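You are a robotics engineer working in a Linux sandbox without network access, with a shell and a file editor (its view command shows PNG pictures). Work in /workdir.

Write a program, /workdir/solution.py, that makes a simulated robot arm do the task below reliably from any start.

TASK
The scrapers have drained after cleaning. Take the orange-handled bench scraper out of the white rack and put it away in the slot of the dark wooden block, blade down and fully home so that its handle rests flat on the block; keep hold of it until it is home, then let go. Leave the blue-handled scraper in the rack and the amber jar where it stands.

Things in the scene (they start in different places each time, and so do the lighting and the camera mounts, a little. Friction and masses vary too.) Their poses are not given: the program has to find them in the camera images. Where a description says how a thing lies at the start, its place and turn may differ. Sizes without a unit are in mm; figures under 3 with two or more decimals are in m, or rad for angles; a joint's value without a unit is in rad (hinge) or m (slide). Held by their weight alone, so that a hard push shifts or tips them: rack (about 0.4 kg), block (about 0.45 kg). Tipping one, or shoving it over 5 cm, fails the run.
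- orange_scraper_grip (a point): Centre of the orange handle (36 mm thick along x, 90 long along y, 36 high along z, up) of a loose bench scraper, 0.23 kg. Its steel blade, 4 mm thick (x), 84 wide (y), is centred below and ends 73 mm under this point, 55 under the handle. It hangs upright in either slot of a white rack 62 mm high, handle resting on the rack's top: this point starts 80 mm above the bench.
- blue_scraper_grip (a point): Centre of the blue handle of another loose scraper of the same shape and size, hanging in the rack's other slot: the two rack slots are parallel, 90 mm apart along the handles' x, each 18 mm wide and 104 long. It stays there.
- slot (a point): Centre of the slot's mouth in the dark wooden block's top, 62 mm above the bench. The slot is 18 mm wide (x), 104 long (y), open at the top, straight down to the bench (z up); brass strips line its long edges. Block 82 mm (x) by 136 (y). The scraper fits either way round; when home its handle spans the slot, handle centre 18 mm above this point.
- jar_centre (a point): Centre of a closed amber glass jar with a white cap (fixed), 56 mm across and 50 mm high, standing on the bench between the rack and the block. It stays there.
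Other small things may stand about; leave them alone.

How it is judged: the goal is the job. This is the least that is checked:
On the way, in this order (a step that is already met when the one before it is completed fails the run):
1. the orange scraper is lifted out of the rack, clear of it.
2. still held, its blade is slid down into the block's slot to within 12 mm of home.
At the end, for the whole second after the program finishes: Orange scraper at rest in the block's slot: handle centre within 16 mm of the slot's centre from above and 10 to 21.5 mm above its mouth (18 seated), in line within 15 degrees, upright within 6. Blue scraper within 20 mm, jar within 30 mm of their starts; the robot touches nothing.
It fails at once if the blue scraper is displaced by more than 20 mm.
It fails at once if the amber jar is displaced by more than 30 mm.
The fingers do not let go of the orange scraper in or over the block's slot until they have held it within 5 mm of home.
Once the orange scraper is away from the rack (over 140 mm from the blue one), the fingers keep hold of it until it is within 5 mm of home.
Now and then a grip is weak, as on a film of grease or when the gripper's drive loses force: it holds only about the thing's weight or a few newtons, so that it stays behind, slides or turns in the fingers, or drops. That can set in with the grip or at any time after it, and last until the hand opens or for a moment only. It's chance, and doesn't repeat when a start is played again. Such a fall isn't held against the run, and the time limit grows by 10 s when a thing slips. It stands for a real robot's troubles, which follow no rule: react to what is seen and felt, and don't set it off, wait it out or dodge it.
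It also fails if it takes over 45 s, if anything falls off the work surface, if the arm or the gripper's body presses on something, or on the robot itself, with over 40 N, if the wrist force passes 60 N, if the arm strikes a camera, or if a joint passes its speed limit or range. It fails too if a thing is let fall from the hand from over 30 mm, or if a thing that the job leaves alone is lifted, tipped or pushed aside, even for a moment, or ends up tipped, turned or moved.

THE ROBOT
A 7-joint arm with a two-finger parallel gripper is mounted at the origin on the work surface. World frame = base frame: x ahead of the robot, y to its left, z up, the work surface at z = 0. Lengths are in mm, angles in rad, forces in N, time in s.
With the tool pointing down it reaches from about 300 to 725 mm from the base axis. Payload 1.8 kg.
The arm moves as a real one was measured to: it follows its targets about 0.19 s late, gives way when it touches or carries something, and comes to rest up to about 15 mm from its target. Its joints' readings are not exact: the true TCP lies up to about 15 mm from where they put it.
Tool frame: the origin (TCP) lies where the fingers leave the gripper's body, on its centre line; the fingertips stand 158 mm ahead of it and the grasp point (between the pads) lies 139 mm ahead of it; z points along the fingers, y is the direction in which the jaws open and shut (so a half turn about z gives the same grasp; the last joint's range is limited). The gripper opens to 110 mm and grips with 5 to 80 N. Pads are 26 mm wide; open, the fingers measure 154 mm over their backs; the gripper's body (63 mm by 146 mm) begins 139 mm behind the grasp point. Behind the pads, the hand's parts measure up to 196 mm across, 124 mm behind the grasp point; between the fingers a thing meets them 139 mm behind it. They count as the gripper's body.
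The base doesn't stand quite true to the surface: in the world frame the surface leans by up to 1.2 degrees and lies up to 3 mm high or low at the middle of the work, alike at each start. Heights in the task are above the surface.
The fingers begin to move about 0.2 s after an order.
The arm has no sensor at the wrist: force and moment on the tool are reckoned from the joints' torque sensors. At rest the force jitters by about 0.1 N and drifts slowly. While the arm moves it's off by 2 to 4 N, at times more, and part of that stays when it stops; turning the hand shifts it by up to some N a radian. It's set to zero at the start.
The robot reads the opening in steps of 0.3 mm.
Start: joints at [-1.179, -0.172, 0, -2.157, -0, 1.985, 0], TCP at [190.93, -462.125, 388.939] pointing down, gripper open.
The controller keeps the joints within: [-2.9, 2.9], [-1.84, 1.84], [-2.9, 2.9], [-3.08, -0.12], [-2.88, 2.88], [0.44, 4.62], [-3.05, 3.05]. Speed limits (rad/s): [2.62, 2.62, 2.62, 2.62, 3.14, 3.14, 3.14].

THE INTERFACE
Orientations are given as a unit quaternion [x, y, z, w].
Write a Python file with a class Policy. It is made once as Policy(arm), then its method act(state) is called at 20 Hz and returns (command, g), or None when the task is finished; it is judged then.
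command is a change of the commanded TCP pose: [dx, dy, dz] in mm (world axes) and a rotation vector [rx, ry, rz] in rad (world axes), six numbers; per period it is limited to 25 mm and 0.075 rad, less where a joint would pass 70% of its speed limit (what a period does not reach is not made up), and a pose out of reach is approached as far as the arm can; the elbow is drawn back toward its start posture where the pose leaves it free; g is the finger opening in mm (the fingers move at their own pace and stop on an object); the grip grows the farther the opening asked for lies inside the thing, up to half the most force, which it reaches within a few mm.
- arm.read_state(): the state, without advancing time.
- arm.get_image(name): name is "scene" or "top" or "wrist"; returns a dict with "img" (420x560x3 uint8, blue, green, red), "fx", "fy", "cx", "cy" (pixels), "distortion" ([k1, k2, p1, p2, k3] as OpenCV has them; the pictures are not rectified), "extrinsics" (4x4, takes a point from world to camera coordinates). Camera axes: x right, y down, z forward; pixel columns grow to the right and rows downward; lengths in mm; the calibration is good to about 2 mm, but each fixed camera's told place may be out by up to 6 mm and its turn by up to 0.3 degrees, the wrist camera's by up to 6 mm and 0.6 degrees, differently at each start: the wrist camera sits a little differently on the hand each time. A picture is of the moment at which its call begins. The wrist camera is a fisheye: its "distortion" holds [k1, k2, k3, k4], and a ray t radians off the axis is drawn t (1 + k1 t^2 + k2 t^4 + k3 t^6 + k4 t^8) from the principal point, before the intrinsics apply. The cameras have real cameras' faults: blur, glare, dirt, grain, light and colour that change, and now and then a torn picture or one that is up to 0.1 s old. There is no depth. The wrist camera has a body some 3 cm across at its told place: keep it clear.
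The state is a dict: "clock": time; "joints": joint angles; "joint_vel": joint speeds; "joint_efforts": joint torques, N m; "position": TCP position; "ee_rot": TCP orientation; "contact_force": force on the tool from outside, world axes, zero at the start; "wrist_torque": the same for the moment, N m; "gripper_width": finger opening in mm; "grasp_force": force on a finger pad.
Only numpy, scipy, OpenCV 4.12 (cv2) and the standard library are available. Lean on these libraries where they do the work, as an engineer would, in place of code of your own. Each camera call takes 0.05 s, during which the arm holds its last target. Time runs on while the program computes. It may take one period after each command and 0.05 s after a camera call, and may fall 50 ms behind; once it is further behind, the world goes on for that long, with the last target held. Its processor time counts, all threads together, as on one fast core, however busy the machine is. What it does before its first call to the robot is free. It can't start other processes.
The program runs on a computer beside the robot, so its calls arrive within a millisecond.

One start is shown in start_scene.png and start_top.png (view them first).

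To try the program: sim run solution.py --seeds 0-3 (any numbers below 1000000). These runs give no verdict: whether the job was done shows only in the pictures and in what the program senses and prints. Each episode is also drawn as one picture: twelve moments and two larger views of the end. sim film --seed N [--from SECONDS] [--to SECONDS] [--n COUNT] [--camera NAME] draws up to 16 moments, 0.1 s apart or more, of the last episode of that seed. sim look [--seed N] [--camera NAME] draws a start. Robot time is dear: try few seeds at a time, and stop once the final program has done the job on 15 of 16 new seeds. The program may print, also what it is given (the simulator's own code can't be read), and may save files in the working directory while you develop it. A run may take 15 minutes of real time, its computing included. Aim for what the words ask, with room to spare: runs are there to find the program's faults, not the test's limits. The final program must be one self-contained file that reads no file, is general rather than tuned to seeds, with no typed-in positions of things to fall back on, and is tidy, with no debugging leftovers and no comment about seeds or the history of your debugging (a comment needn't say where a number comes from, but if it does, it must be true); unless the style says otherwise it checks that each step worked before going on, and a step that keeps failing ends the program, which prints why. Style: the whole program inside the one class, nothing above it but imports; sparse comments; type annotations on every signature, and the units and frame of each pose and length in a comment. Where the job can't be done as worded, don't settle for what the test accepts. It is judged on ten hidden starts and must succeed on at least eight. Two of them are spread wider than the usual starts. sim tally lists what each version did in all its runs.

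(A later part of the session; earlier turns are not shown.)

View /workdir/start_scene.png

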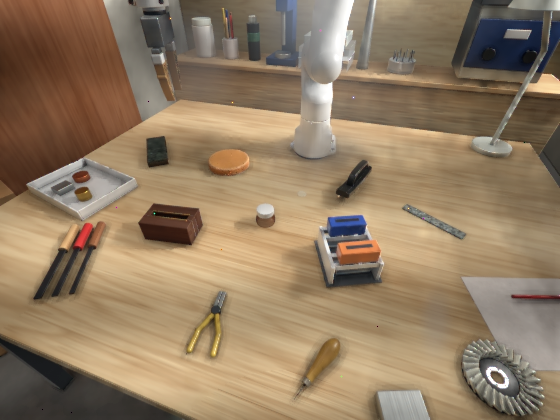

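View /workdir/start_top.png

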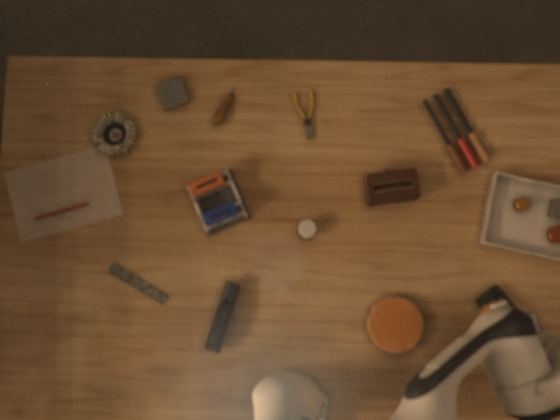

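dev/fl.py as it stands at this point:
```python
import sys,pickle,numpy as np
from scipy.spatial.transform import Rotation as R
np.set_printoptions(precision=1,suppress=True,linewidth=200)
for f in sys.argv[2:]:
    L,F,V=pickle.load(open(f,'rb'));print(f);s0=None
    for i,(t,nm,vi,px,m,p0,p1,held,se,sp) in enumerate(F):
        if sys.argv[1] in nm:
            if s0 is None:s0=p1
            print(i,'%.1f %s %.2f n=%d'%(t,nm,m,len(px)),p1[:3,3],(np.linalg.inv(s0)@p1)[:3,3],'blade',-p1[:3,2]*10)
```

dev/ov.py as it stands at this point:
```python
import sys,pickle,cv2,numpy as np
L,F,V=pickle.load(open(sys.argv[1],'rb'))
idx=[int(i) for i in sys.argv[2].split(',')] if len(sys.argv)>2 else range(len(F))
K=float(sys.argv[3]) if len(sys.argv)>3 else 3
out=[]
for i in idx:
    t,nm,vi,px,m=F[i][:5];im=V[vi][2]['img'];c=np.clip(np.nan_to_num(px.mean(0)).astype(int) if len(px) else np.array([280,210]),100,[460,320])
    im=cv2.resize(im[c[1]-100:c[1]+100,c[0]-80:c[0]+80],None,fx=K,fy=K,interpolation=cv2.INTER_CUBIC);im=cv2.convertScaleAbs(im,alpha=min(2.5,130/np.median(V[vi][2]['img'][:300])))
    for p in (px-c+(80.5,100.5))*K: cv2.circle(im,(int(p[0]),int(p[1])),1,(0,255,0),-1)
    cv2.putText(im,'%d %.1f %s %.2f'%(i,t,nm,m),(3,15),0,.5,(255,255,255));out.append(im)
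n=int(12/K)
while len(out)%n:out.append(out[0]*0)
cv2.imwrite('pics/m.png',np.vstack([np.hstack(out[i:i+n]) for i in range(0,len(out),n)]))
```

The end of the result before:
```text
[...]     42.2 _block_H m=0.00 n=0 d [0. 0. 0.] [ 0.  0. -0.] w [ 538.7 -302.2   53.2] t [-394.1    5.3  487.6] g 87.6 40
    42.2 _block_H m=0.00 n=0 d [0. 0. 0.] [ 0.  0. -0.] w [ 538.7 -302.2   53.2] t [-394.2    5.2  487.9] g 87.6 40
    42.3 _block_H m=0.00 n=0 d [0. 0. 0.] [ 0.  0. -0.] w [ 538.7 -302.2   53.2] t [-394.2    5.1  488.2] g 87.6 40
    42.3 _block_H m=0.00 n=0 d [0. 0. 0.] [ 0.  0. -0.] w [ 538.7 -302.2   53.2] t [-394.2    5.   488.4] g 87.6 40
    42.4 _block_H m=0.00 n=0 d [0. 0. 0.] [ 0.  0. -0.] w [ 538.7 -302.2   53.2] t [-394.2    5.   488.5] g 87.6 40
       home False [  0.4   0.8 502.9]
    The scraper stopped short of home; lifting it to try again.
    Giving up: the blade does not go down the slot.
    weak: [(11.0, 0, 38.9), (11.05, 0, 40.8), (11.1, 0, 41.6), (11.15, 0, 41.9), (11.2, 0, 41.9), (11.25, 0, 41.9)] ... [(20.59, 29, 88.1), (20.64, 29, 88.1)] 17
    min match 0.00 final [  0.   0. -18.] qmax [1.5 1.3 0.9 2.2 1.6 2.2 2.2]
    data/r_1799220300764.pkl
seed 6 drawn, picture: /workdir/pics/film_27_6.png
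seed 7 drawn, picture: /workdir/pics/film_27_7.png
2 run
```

View /workdir/pics/film_27_7.png

```bash
cd /workdir; python3 dev/fl.py scrape data/r_1799220300764.pkl | head -24; python3 dev/fl.py scrape data/r_1799220262444.pkl | head -18;  python3 dev/ov.py data/r_1799220300764.pkl 12,22,25,27,28,30 4; cp pics/m.png pics/m2.png;  python3 dev/ov.py data/r_1799220262444.pkl 12,13,21,22,27,37 4
python3 - <<'E'
import pickle,numpy as np
from scipy.spatial.transform import Rotation as R
np.set_printoptions(precision=2,suppress=True,linewidth=200)
L,F,V=pickle.load(open('data/r_1799220300764.pkl','rb'))
for st,ref,g,h in L[::4]:
    if 13<st['clock']<29: print('%.1f'%st['clock'],st['joints'],(st['position']-ref[:3,3]).round(),np.degrees((R.from_quat(st['ee_rot'])*R.from_matrix(ref[:3,:3]).inv()).as_rotvec()).round(),st['contact_force'].round())
E
```

View /workdir/pics/m2.png

View /workdir/pics/m.png

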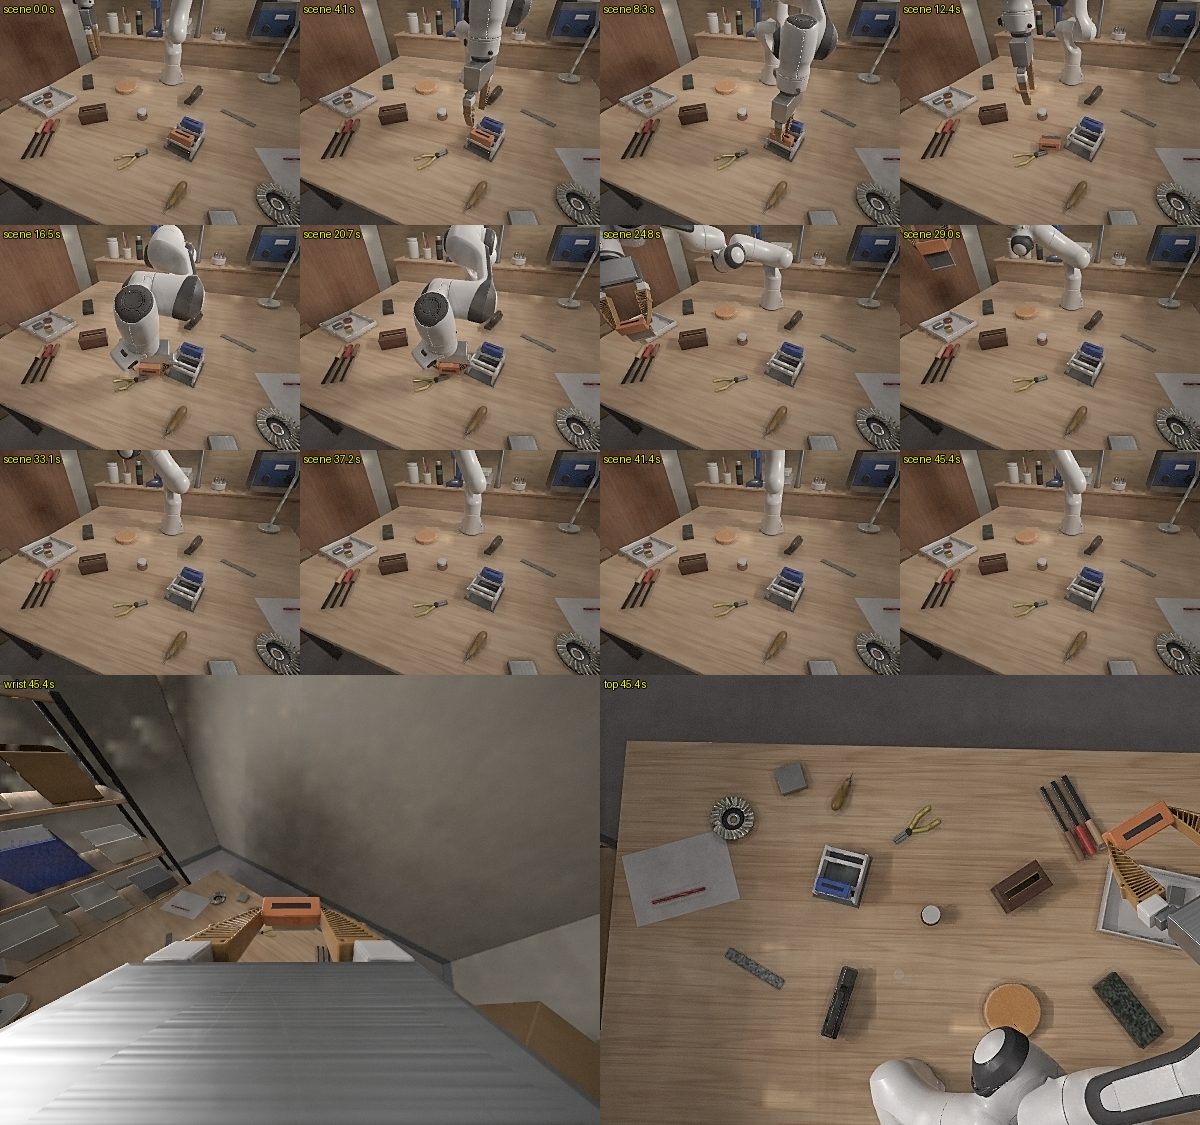

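```text
data/r_1799220300764.pkl
12 12.8 _scrape 0.83 n=64 [646.4  56.9  13.1] [0. 0. 0.] blade [-9.4 -3.3 -0. ]
13 12.8 _scrape 0.48 n=42 [641.6  53.   18.5] [-2.1  5.5 -5.8] blade [9.8 2.1 0. ]
14 12.8 _scrape 0.52 n=63 [649.4  25.4  78.6] [-30.7  65.5  -7.3] blade [-9.5 -3.1 -0. ]
15 12.8 _scrape 0.40 n=43 [636.3  24.2  73.5] [-27.6  60.4 -20.1] blade [ 9.4  3.5 -0. ]
16 12.8 _scrape 0.20 n=62 [656.9  10.   13.9] [-47.7   0.8  -5.4] blade [-9.8 -2.2 -0. ]
17 12.8 _scrape 0.04 n=45 [651.4  13.   18.1] [-43.1   5.1  -9.6] blade [10.   0.1  0. ]
18 12.8 _scrape 0.39 n=71 [ 543.3 -304.9   77.9] [-308.1   65.4 -215.6] blade [-8.4 -5.5  0. ]
19 12.8 _scrape 0.28 n=74 [ 543.1 -306.    76.4] [-309.1   63.9 -216.2] blade [ 8.3  5.5 -0. ]
20 13.1 _scrape 0.81 n=64 [646.4  57.5  11.5] [ 0.6 -1.6  0.2] blade [-9.4 -3.3 -0.1]
21 13.2 _scrape 0.81 n=64 [646.3  57.4  11.5] [ 0.6 -1.5  0.1] blade [-9.4 -3.3 -0.1]
22 15.9 _scrape 0.75 n=174 [641.1  51.1  22.8] [-3.7  9.7 -6.8] blade [-9.8 -2.  -0.2]
23 15.9 _scrape 0.75 n=174 [641.   51.1  23. ] [-3.7  9.9 -6.9] blade [-9.8 -2.  -0.2]
24 17.0 _scrape 0.60 n=170 [639.2  49.9  22.4] [-4.2  9.3 -9. ] blade [-9.8 -2.1 -0.3]
25 17.0 _scrape 0.62 n=172 [640.1  49.9  21.7] [-4.5  8.7 -8.2] blade [-9.8 -2.1 -0.3]
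26 17.1 _scrape 0.62 n=172 [640.   49.9  21.7] [-4.5  8.7 -8.3] blade [-9.8 -2.1 -0.4]
27 20.2 _scrapeH 0.98 n=117 [639.6  52.   21.9] [-2.3  8.8 -8. ] blade [-9.3 -2.1 -2.9]
28 21.0 _scrapeH 1.00 n=114 [646.1  52.9  39.4] [-3.6 26.3 -1.5] blade [-9.1 -2.1 -3.5]
29 21.0 _scrapeH 0.88 n=118 [644.9  52.7  38.3] [-3.4 25.2 -2.7] blade [-9.3 -2.1 -3. ]
30 25.1 _scrapeH 0.91 n=116 [ 758.9 -338.3  241.8] [-410.2  228.7  -22.3] blade [-1.9 -0.6 -9.8]
31 25.1 _scrapeH 0.81 n=117 [ 758.6 -338.5  241.4] [-410.4  228.3  -22.7] blade [-2.3 -0.9 -9.7]
46 31.5 _scrapeH 0.91 n=116 [ 540.6 -312.7  668.6] [-314.7  656.1 -219. ] blade [  0.3   0.4 -10. ]
47 31.5 _scrapeH 0.82 n=118 [ 540.4 -312.7  668.1] [-314.6  655.6 -219.2] blade [ -0.1   0.2 -10. ]
67 38.2 _scrapeH 0.86 n=115 [ 527.6 -283.9  724.3] [-283.3  711.8 -221.7] blade [  0.6   0.2 -10. ]
data/r_1799220262444.pkl
12 12.9 _scrape 0.67 n=76 [638.8  -1.1   0.6] [ 0. -0.  0.] blade [-9.7  2.3 -0. ]
13 12.9 _scrape 0.47 n=90 [631.   -6.6  19.3] [-7.2 18.7 -6.2] blade [ 9.3 -3.7  0. ]
14 12.9 _scrape 0.50 n=81 [623.5 -25.   62.4] [-26.8  61.8  -9.2] blade [-9.6  2.8 -0. ]
15 12.9 _scrape 0.38 n=90 [625.1 -22.4  58. ] [-23.9  57.3  -8.2] blade [ 9.3 -3.6  0. ]
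16 12.9 _scrape 0.06 n=34 [775.6 -60.7  80. ] [-26.9  78.8 147.1] blade [-0.4 10.   0. ]
17 12.9 _scrape 0.15 n=47 [773.2 -66.4  75.5] [-32.9  74.3 146. ] blade [ -0.9 -10.   -0. ]
18 12.9 _scrape 0.00 n=47 [793.2 -59.8  18.2] [-21.9  16.9 163.8] blade [-1.5 -9.9  0. ]
19 12.9 _scrape 0.04 n=27 [812.1 -50.5  19.1] [ -8.5  17.8 180.1] blade [1.8 9.8 0. ]
20 13.1 _scrape 0.67 n=76 [640.2   1.9  -4.3] [ 3.2 -4.9  0.7] blade [-9.8  2.1 -0.1]
21 13.2 _scrape 0.67 n=76 [639.9   2.4  -5.4] [ 3.6 -6.   0.3] blade [-9.8  2.1 -0.1]
22 16.1 _scrape 0.60 n=172 [630.3  -3.4  18.5] [-4.3 17.9 -7.7] blade [-9.7  2.4 -0.1]
23 16.1 _scrape 0.59 n=172 [630.7  -3.4  18.8] [-4.2 18.2 -7.3] blade [-9.7  2.5 -0.1]
24 16.1 _scrape 0.58 n=172 [630.3  -3.4  18.5] [-4.2 17.9 -7.6] blade [-9.7  2.6 -0.1]
25 16.2 _scrape 0.57 n=172 [630.1  -3.3  18.3] [-4.2 17.7 -7.9] blade [-9.7  2.5 -0.1]
26 16.2 _scrape 0.57 n=172 [630.1  -3.5  17.8] [-4.4 17.2 -7.8] blade [-9.7  2.5 -0.1]
27 18.2 _scrape 0.64 n=108 [635.5  -4.4  27.4] [-4.  26.8 -2.3] blade [-9.7  2.5  0. ]
28 18.2 _scrape 0.53 n=120 [636.   -4.5  28.1] [-4.  27.4 -1.9] blade [ 9.7 -2.6  0. ]
13.5 [-0.05  0.07 -0.03 -1.93  0.    1.99  1.19] [ 4. -0. -1.] [-0.  0.  1.] [1. 1. 1.]
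13.7 [-0.05  0.07 -0.03 -1.93  0.    1.99  1.19] [-3. -3.  6.] [-1. -0. -4.] [1. 1. 1.]
13.9 [-0.05  0.08 -0.03 -1.93  0.01  1.99  1.13] [-17.  -7.  16.] [ -3.  -1. -10.] [ 0. -1.  2.]
14.1 [-0.05  0.11 -0.02 -1.91  0.04  1.99  0.98] [-33. -10.  22.] [ -4.  -2. -14.] [-0. -1.  1.]
14.3 [-0.06  0.19 -0.   -1.83  0.07  1.95  0.79] [-44. -15.  26.] [ -4.  -3. -16.] [-2. -1.  2.]
14.5 [-0.07  0.31  0.03 -1.7   0.07  1.87  0.59] [-50. -21.  29.] [ -3.  -4. -17.] [-2. -1.  1.]
14.7 [-0.07  0.46  0.07 -1.52  0.06  1.76  0.4 ] [-50. -24.  30.] [ -1.  -4. -17.] [-1. -1. -0.]
14.9 [-0.05  0.64  0.1  -1.28  0.01  1.62  0.22] [-48. -27.  25.] [ -0.  -3. -15.] [-0. -2.  3.]
15.1 [ 0.01  0.85  0.11 -1.06 -0.05  1.44  0.09] [-61. -23. -14.] [ -1.   4. -13.] [0. 1. 3.]
15.3 [ 0.06  1.05  0.09 -0.85 -0.08  1.3  -0.03] [-71. -23. -56.] [ -1.  10. -10.] [-8. -2.  5.]
15.5 [ 0.1   1.1   0.05 -0.63 -0.08  1.28 -0.11] [-37. -18. -14.] [ 0.  2. -6.] [-1.  1.  1.]
15.7 [ 0.12  1.11  0.03 -0.55 -0.08  1.26 -0.13] [-28.  -9.  17.] [ 0. -2. -5.] [-3.  1.  1.]
15.9 [ 0.13  1.12  0.01 -0.53 -0.08  1.26 -0.14] [-27. -10.  11.] [-0. -1. -4.] [-3.  2.  1.]
16.2 [ 0.13  1.14 -0.01 -0.53 -0.06  1.26 -0.16] [-19.  -2.  11.] [-0. -1.  0.] [-2.  2.  2.]
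16.4 [ 0.13  1.13 -0.02 -0.59 -0.05  1.33 -0.17] [-5.  8.  3.] [-0. -1.  4.] [-2.  1.  2.]
16.6 [ 0.12  1.09 -0.03 -0.72 -0.03  1.41 -0.13] [ -5.  -2. -16.] [-0. -0.  2.] [-2.  2. -0.]
16.8 [ 0.1   1.03 -0.03 -0.82 -0.02  1.45 -0.12] [-10. -13. -16.] [ 0. -0.  0.] [-1.  1. -1.]
17.0 [ 0.1   1.   -0.03 -0.87 -0.02  1.46 -0.12] [-14. -13. -10.] [ 0. -0.  0.] [-1.  0. -1.]
17.3 [ 0.11  0.99 -0.03 -0.88 -0.02  1.47 -0.11] [-14. -11.  -6.] [ 0.  0. -0.] [-2. -1. -1.]
17.5 [ 0.11  1.   -0.03 -0.88 -0.02  1.47 -0.11] [-11.  -4.  -0.] [-0.  0. -0.] [-1. -0.  0.]
17.7 [ 0.11  1.01 -0.03 -0.88 -0.02  1.48 -0.1 ] [-4. -1.  1.] [-0.  0. -0.] [-2.  0.  1.]
17.9 [ 0.11  1.01 -0.03 -0.91 -0.02  1.52 -0.1 ] [ 2.  0. -3.] [-0. -0. -0.] [-2.  2.  1.]
18.1 [ 0.11  1.01 -0.03 -0.96 -0.02  1.57 -0.1 ] [  3.   0. -11.] [-0. -0. -0.] [-2.  1.  2.]
18.3 [ 0.11  0.98 -0.03 -1.01 -0.02  1.61 -0.1 ] [  1.  -0. -10.] [ 0. -1. -1.] [-1.  1.  3.]
18.5 [ 0.11  0.96 -0.03 -1.05 -0.02  1.63 -0.1 ] [ -2.  -1. -10.] [ 0. -1. -1.] [1. 1. 4.]
18.7 [ 0.11  0.96 -0.03 -1.05 -0.02  1.63 -0.1 ] [-2. -1. -9.] [ 0. -1. -1.] [-0.  1.  2.]
18.9 [ 0.11  0.95 -0.03 -1.05 -0.02  1.63 -0.1 ] [-3. -1. -9.] [ 0. -1. -1.] [-0.  0.  0.]
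19.1 [ 0.11  0.95 -0.03 -1.05 -0.02  1.61 -0.1 ] [-5. -1. -7.] [ 0. -0. -1.] [ 0. -1. -3.]
19.3 [ 0.11  0.95 -0.03 -1.04 -0.02  1.6  -0.1 ] [-4. -1. -3.] [ 0.  0. -1.] [-1.  0. -2.]
19.5 [ 0.11  0.95 -0.03 -1.03 -0.02  1.58 -0.11] [-4. -0.  2.] [ 0.  0. -1.] [-1.  0. -3.]
19.7 [ 0.11  0.96 -0.03 -1.02 -0.02  1.58 -0.11] [-3. -0.  2.] [ 0.  0. -0.] [-2.  1. -3.]
19.9 [ 0.11  0.96 -0.03 -1.02 -0.02  1.58 -0.11] [-4.  0.  2.] [ 0.  0. -0.] [-2.  1. -2.]
20.1 [ 0.11  0.96 -0.02 -1.02 -0.02  1.58 -0.11] [-4.  0.  2.] [ 0.  0. -0.] [-2.  1. -2.]
20.4 [ 0.11  0.96 -0.02 -1.02 -0.02  1.58 -0.11] [-4.  0. -3.] [ 0.  0. -0.] [-2.  1. -2.]
20.6 [ 0.11  0.96 -0.02 -1.01 -0.02  1.57 -0.11] [ -3.   0. -16.] [ 0.  0. -0.] [-2.  1. -4.]
20.8 [ 0.11  0.96 -0.02 -0.99 -0.02  1.55 -0.11] [ -1.   1. -12.] [ 0.  0. -0.] [-2.  1. -3.]
21.0 [ 0.11  0.96 -0.02 -0.97 -0.02  1.53 -0.11] [ 2.  1. -5.] [ 0. -0. -0.] [-2.  1. -3.]
21.2 [ 0.11  0.96 -0.02 -0.97 -0.02  1.53 -0.11] [  1.   1. -13.] [ 0. -0. -0.] [-2.  1. -3.]
21.4 [ 0.11  0.96 -0.02 -0.96 -0.02  1.52 -0.11] [  1.   1. -28.] [ 0.  0. -0.] [-2.  1. -3.]
21.6 [ 0.11  0.95 -0.02 -0.94 -0.02  1.49 -0.11] [  2.   1. -39.] [ 0.  0. -0.] [-2.  2. -4.]
21.8 [ 0.11  0.93 -0.02 -0.91 -0.02  1.44 -0.12] [  1.   1. -41.] [ 0.  0. -0.] [-1.  2. -4.]
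22.0 [ 0.11  0.92 -0.02 -0.86 -0.02  1.38 -0.12] [ -0.   1. -38.] [0. 0. 0.] [-1.  1. -4.]
22.2 [ 0.11  0.92 -0.02 -0.79 -0.02  1.3  -0.12] [ -2.   1. -32.] [0. 0. 0.] [-2.  2. -4.]
22.4 [ 0.11  0.95 -0.03 -0.65 -0.02  1.2  -0.12] [ -5.   1. -16.] [-0.  1.  0.] [-2.  2. -2.]
22.6 [ 0.11  0.98 -0.03 -0.56 -0.02  1.14 -0.13] [-4. -1. -7.] [-0. -0.  0.] [-1.  2. -3.]
22.8 [ 0.11  0.99 -0.03 -0.53 -0.02  1.13 -0.13] [-2.  1. -3.] [-0.  0. -0.] [-1.  2. -3.]
23.0 [ 0.11  1.02 -0.02 -0.47 -0.05  1.1  -0.13] [12. 23. -5.] [-2.  4. -1.] [-1.  2. -4.]
23.2 [ 0.1   1.1  -0.   -0.3  -0.07  1.03 -0.17] [43. 53. -4.] [-3. 10. -2.] [-3.  4. -3.]
23.4 [ 0.05  1.14  0.01 -0.2  -0.09  1.05 -0.25] [91. 72.  5.] [-5. 15. -3.] [-5.  3. -4.]
23.6 [-0.04  1.14  0.04 -0.16 -0.09  1.13 -0.36] [150.  79.  26.] [-6. 18. -4.] [-2.  3. -3.]
23.8 [-0.16  1.14  0.1  -0.14 -0.08  1.24 -0.5 ] [204.  76.  49.] [-8. 21. -4.] [-3.  2. -3.]
24.0 [-0.29  1.14  0.16 -0.14 -0.04  1.34 -0.66] [243.  62.  72.] [-9. 23. -3.] [-4.  1. -3.]
24.2 [-0.44  1.16  0.23 -0.14  0.05  1.42 -0.84] [261.  40.  88.] [-9. 23. -1.] [-4.  1. -1.]
24.4 [-0.56  1.19  0.3  -0.14  0.13  1.47 -0.99] [262.  14.  89.] [-8. 21.  0.] [-4. -1. -2.]
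24.6 [-0.66  1.23  0.36 -0.14  0.2   1.5  -1.12] [253. -13.  81.] [-7. 18.  2.] [-5.  0. -2.]
24.8 [-0.7   1.26  0.39 -0.14  0.24  1.51 -1.18] [244. -35.  73.] [-5. 14.  3.] [-4. -1. -2.]
25.0 [-0.71  1.26  0.39 -0.14  0.25  1.52 -1.2 ] [244. -36.  73.] [-5. 14.  4.] [-4. -2. -2.]
25.5 [-0.7   1.26  0.39 -0.14  0.26  1.52 -1.2 ] [246. -33.  80.] [-4. 13.  4.] [-5. -1. -2.]
25.7 [-0.74  1.27  0.39 -0.14  0.34  1.52 -1.24] [237. -50.  92.] [-2.  9.  4.] [-1.  3. -2.]
25.9 [-0.83  1.28  0.35 -0.14  0.45  1.49 -1.31] [198. -98.  96.] [1. 7. 4.] [-4. -0. -4.]
26.1 [-0.89  1.28  0.28 -0.13  0.57  1.42 -1.35] [ 164. -123.  111.] [2. 6. 5.] [-6. -2. -4.]
26.3 [-0.89  1.27  0.17 -0.12  0.68  1.38 -1.35] [ 156. -121.  130.] [3. 5. 6.] [-5.  0. -4.]
26.5 [-0.89  1.25  0.06 -0.11  0.79  1.35 -1.35] [ 148. -121.  151.] [3. 5. 6.] [-3.  1. -4.]
26.7 [-0.91  1.24 -0.04 -0.11  0.9   1.31 -1.36] [ 132. -131.  170.] [3. 5. 6.] [-3.  0. -4.]
26.9 [-0.93  1.22 -0.14 -0.11  1.01  1.29 -1.36] [ 120. -136.  191.] [3. 5. 6.] [-3. -1. -4.]
27.1 [-0.93  1.21 -0.23 -0.11  1.1   1.27 -1.36] [ 115. -134.  212.] [3. 5. 7.] [-3. -1. -4.]
27.3 [-0.93  1.19 -0.31 -0.11  1.18  1.25 -1.36] [ 110. -133.  235.] [2. 4. 7.] [-3. -1. -4.]
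27.5 [-0.93  1.17 -0.37 -0.11  1.25  1.23 -1.35] [ 106. -131.  259.] [2. 4. 7.] [-4. -1. -5.]
27.7 [-0.93  1.15 -0.42 -0.11  1.3   1.22 -1.33] [ 102. -127.  283.] [2. 5. 6.] [-3. -2. -4.]
27.9 [-0.93  1.13 -0.47 -0.11  1.34  1.2  -1.31] [  98. -124.  308.] [2. 5. 6.] [-4. -1. -4.]
28.1 [-0.93  1.11 -0.5  -0.11  1.38  1.19 -1.29] [  94. -119.  334.] [2. 5. 6.] [-4. -2. -3.]
28.3 [-0.93  1.08 -0.52 -0.11  1.41  1.17 -1.27] [  89. -114.  360.] [2. 5. 6.] [-4. -1. -3.]
28.5 [-0.93  1.06 -0.54 -0.11  1.43  1.16 -1.25] [  84. -109.  386.] [2. 4. 5.] [-4. -0. -3.]
28.7 [-0.93  1.03 -0.56 -0.11  1.45  1.15 -1.23] [  79. -104.  408.] [2. 4. 5.] [-4.  0. -5.]
```

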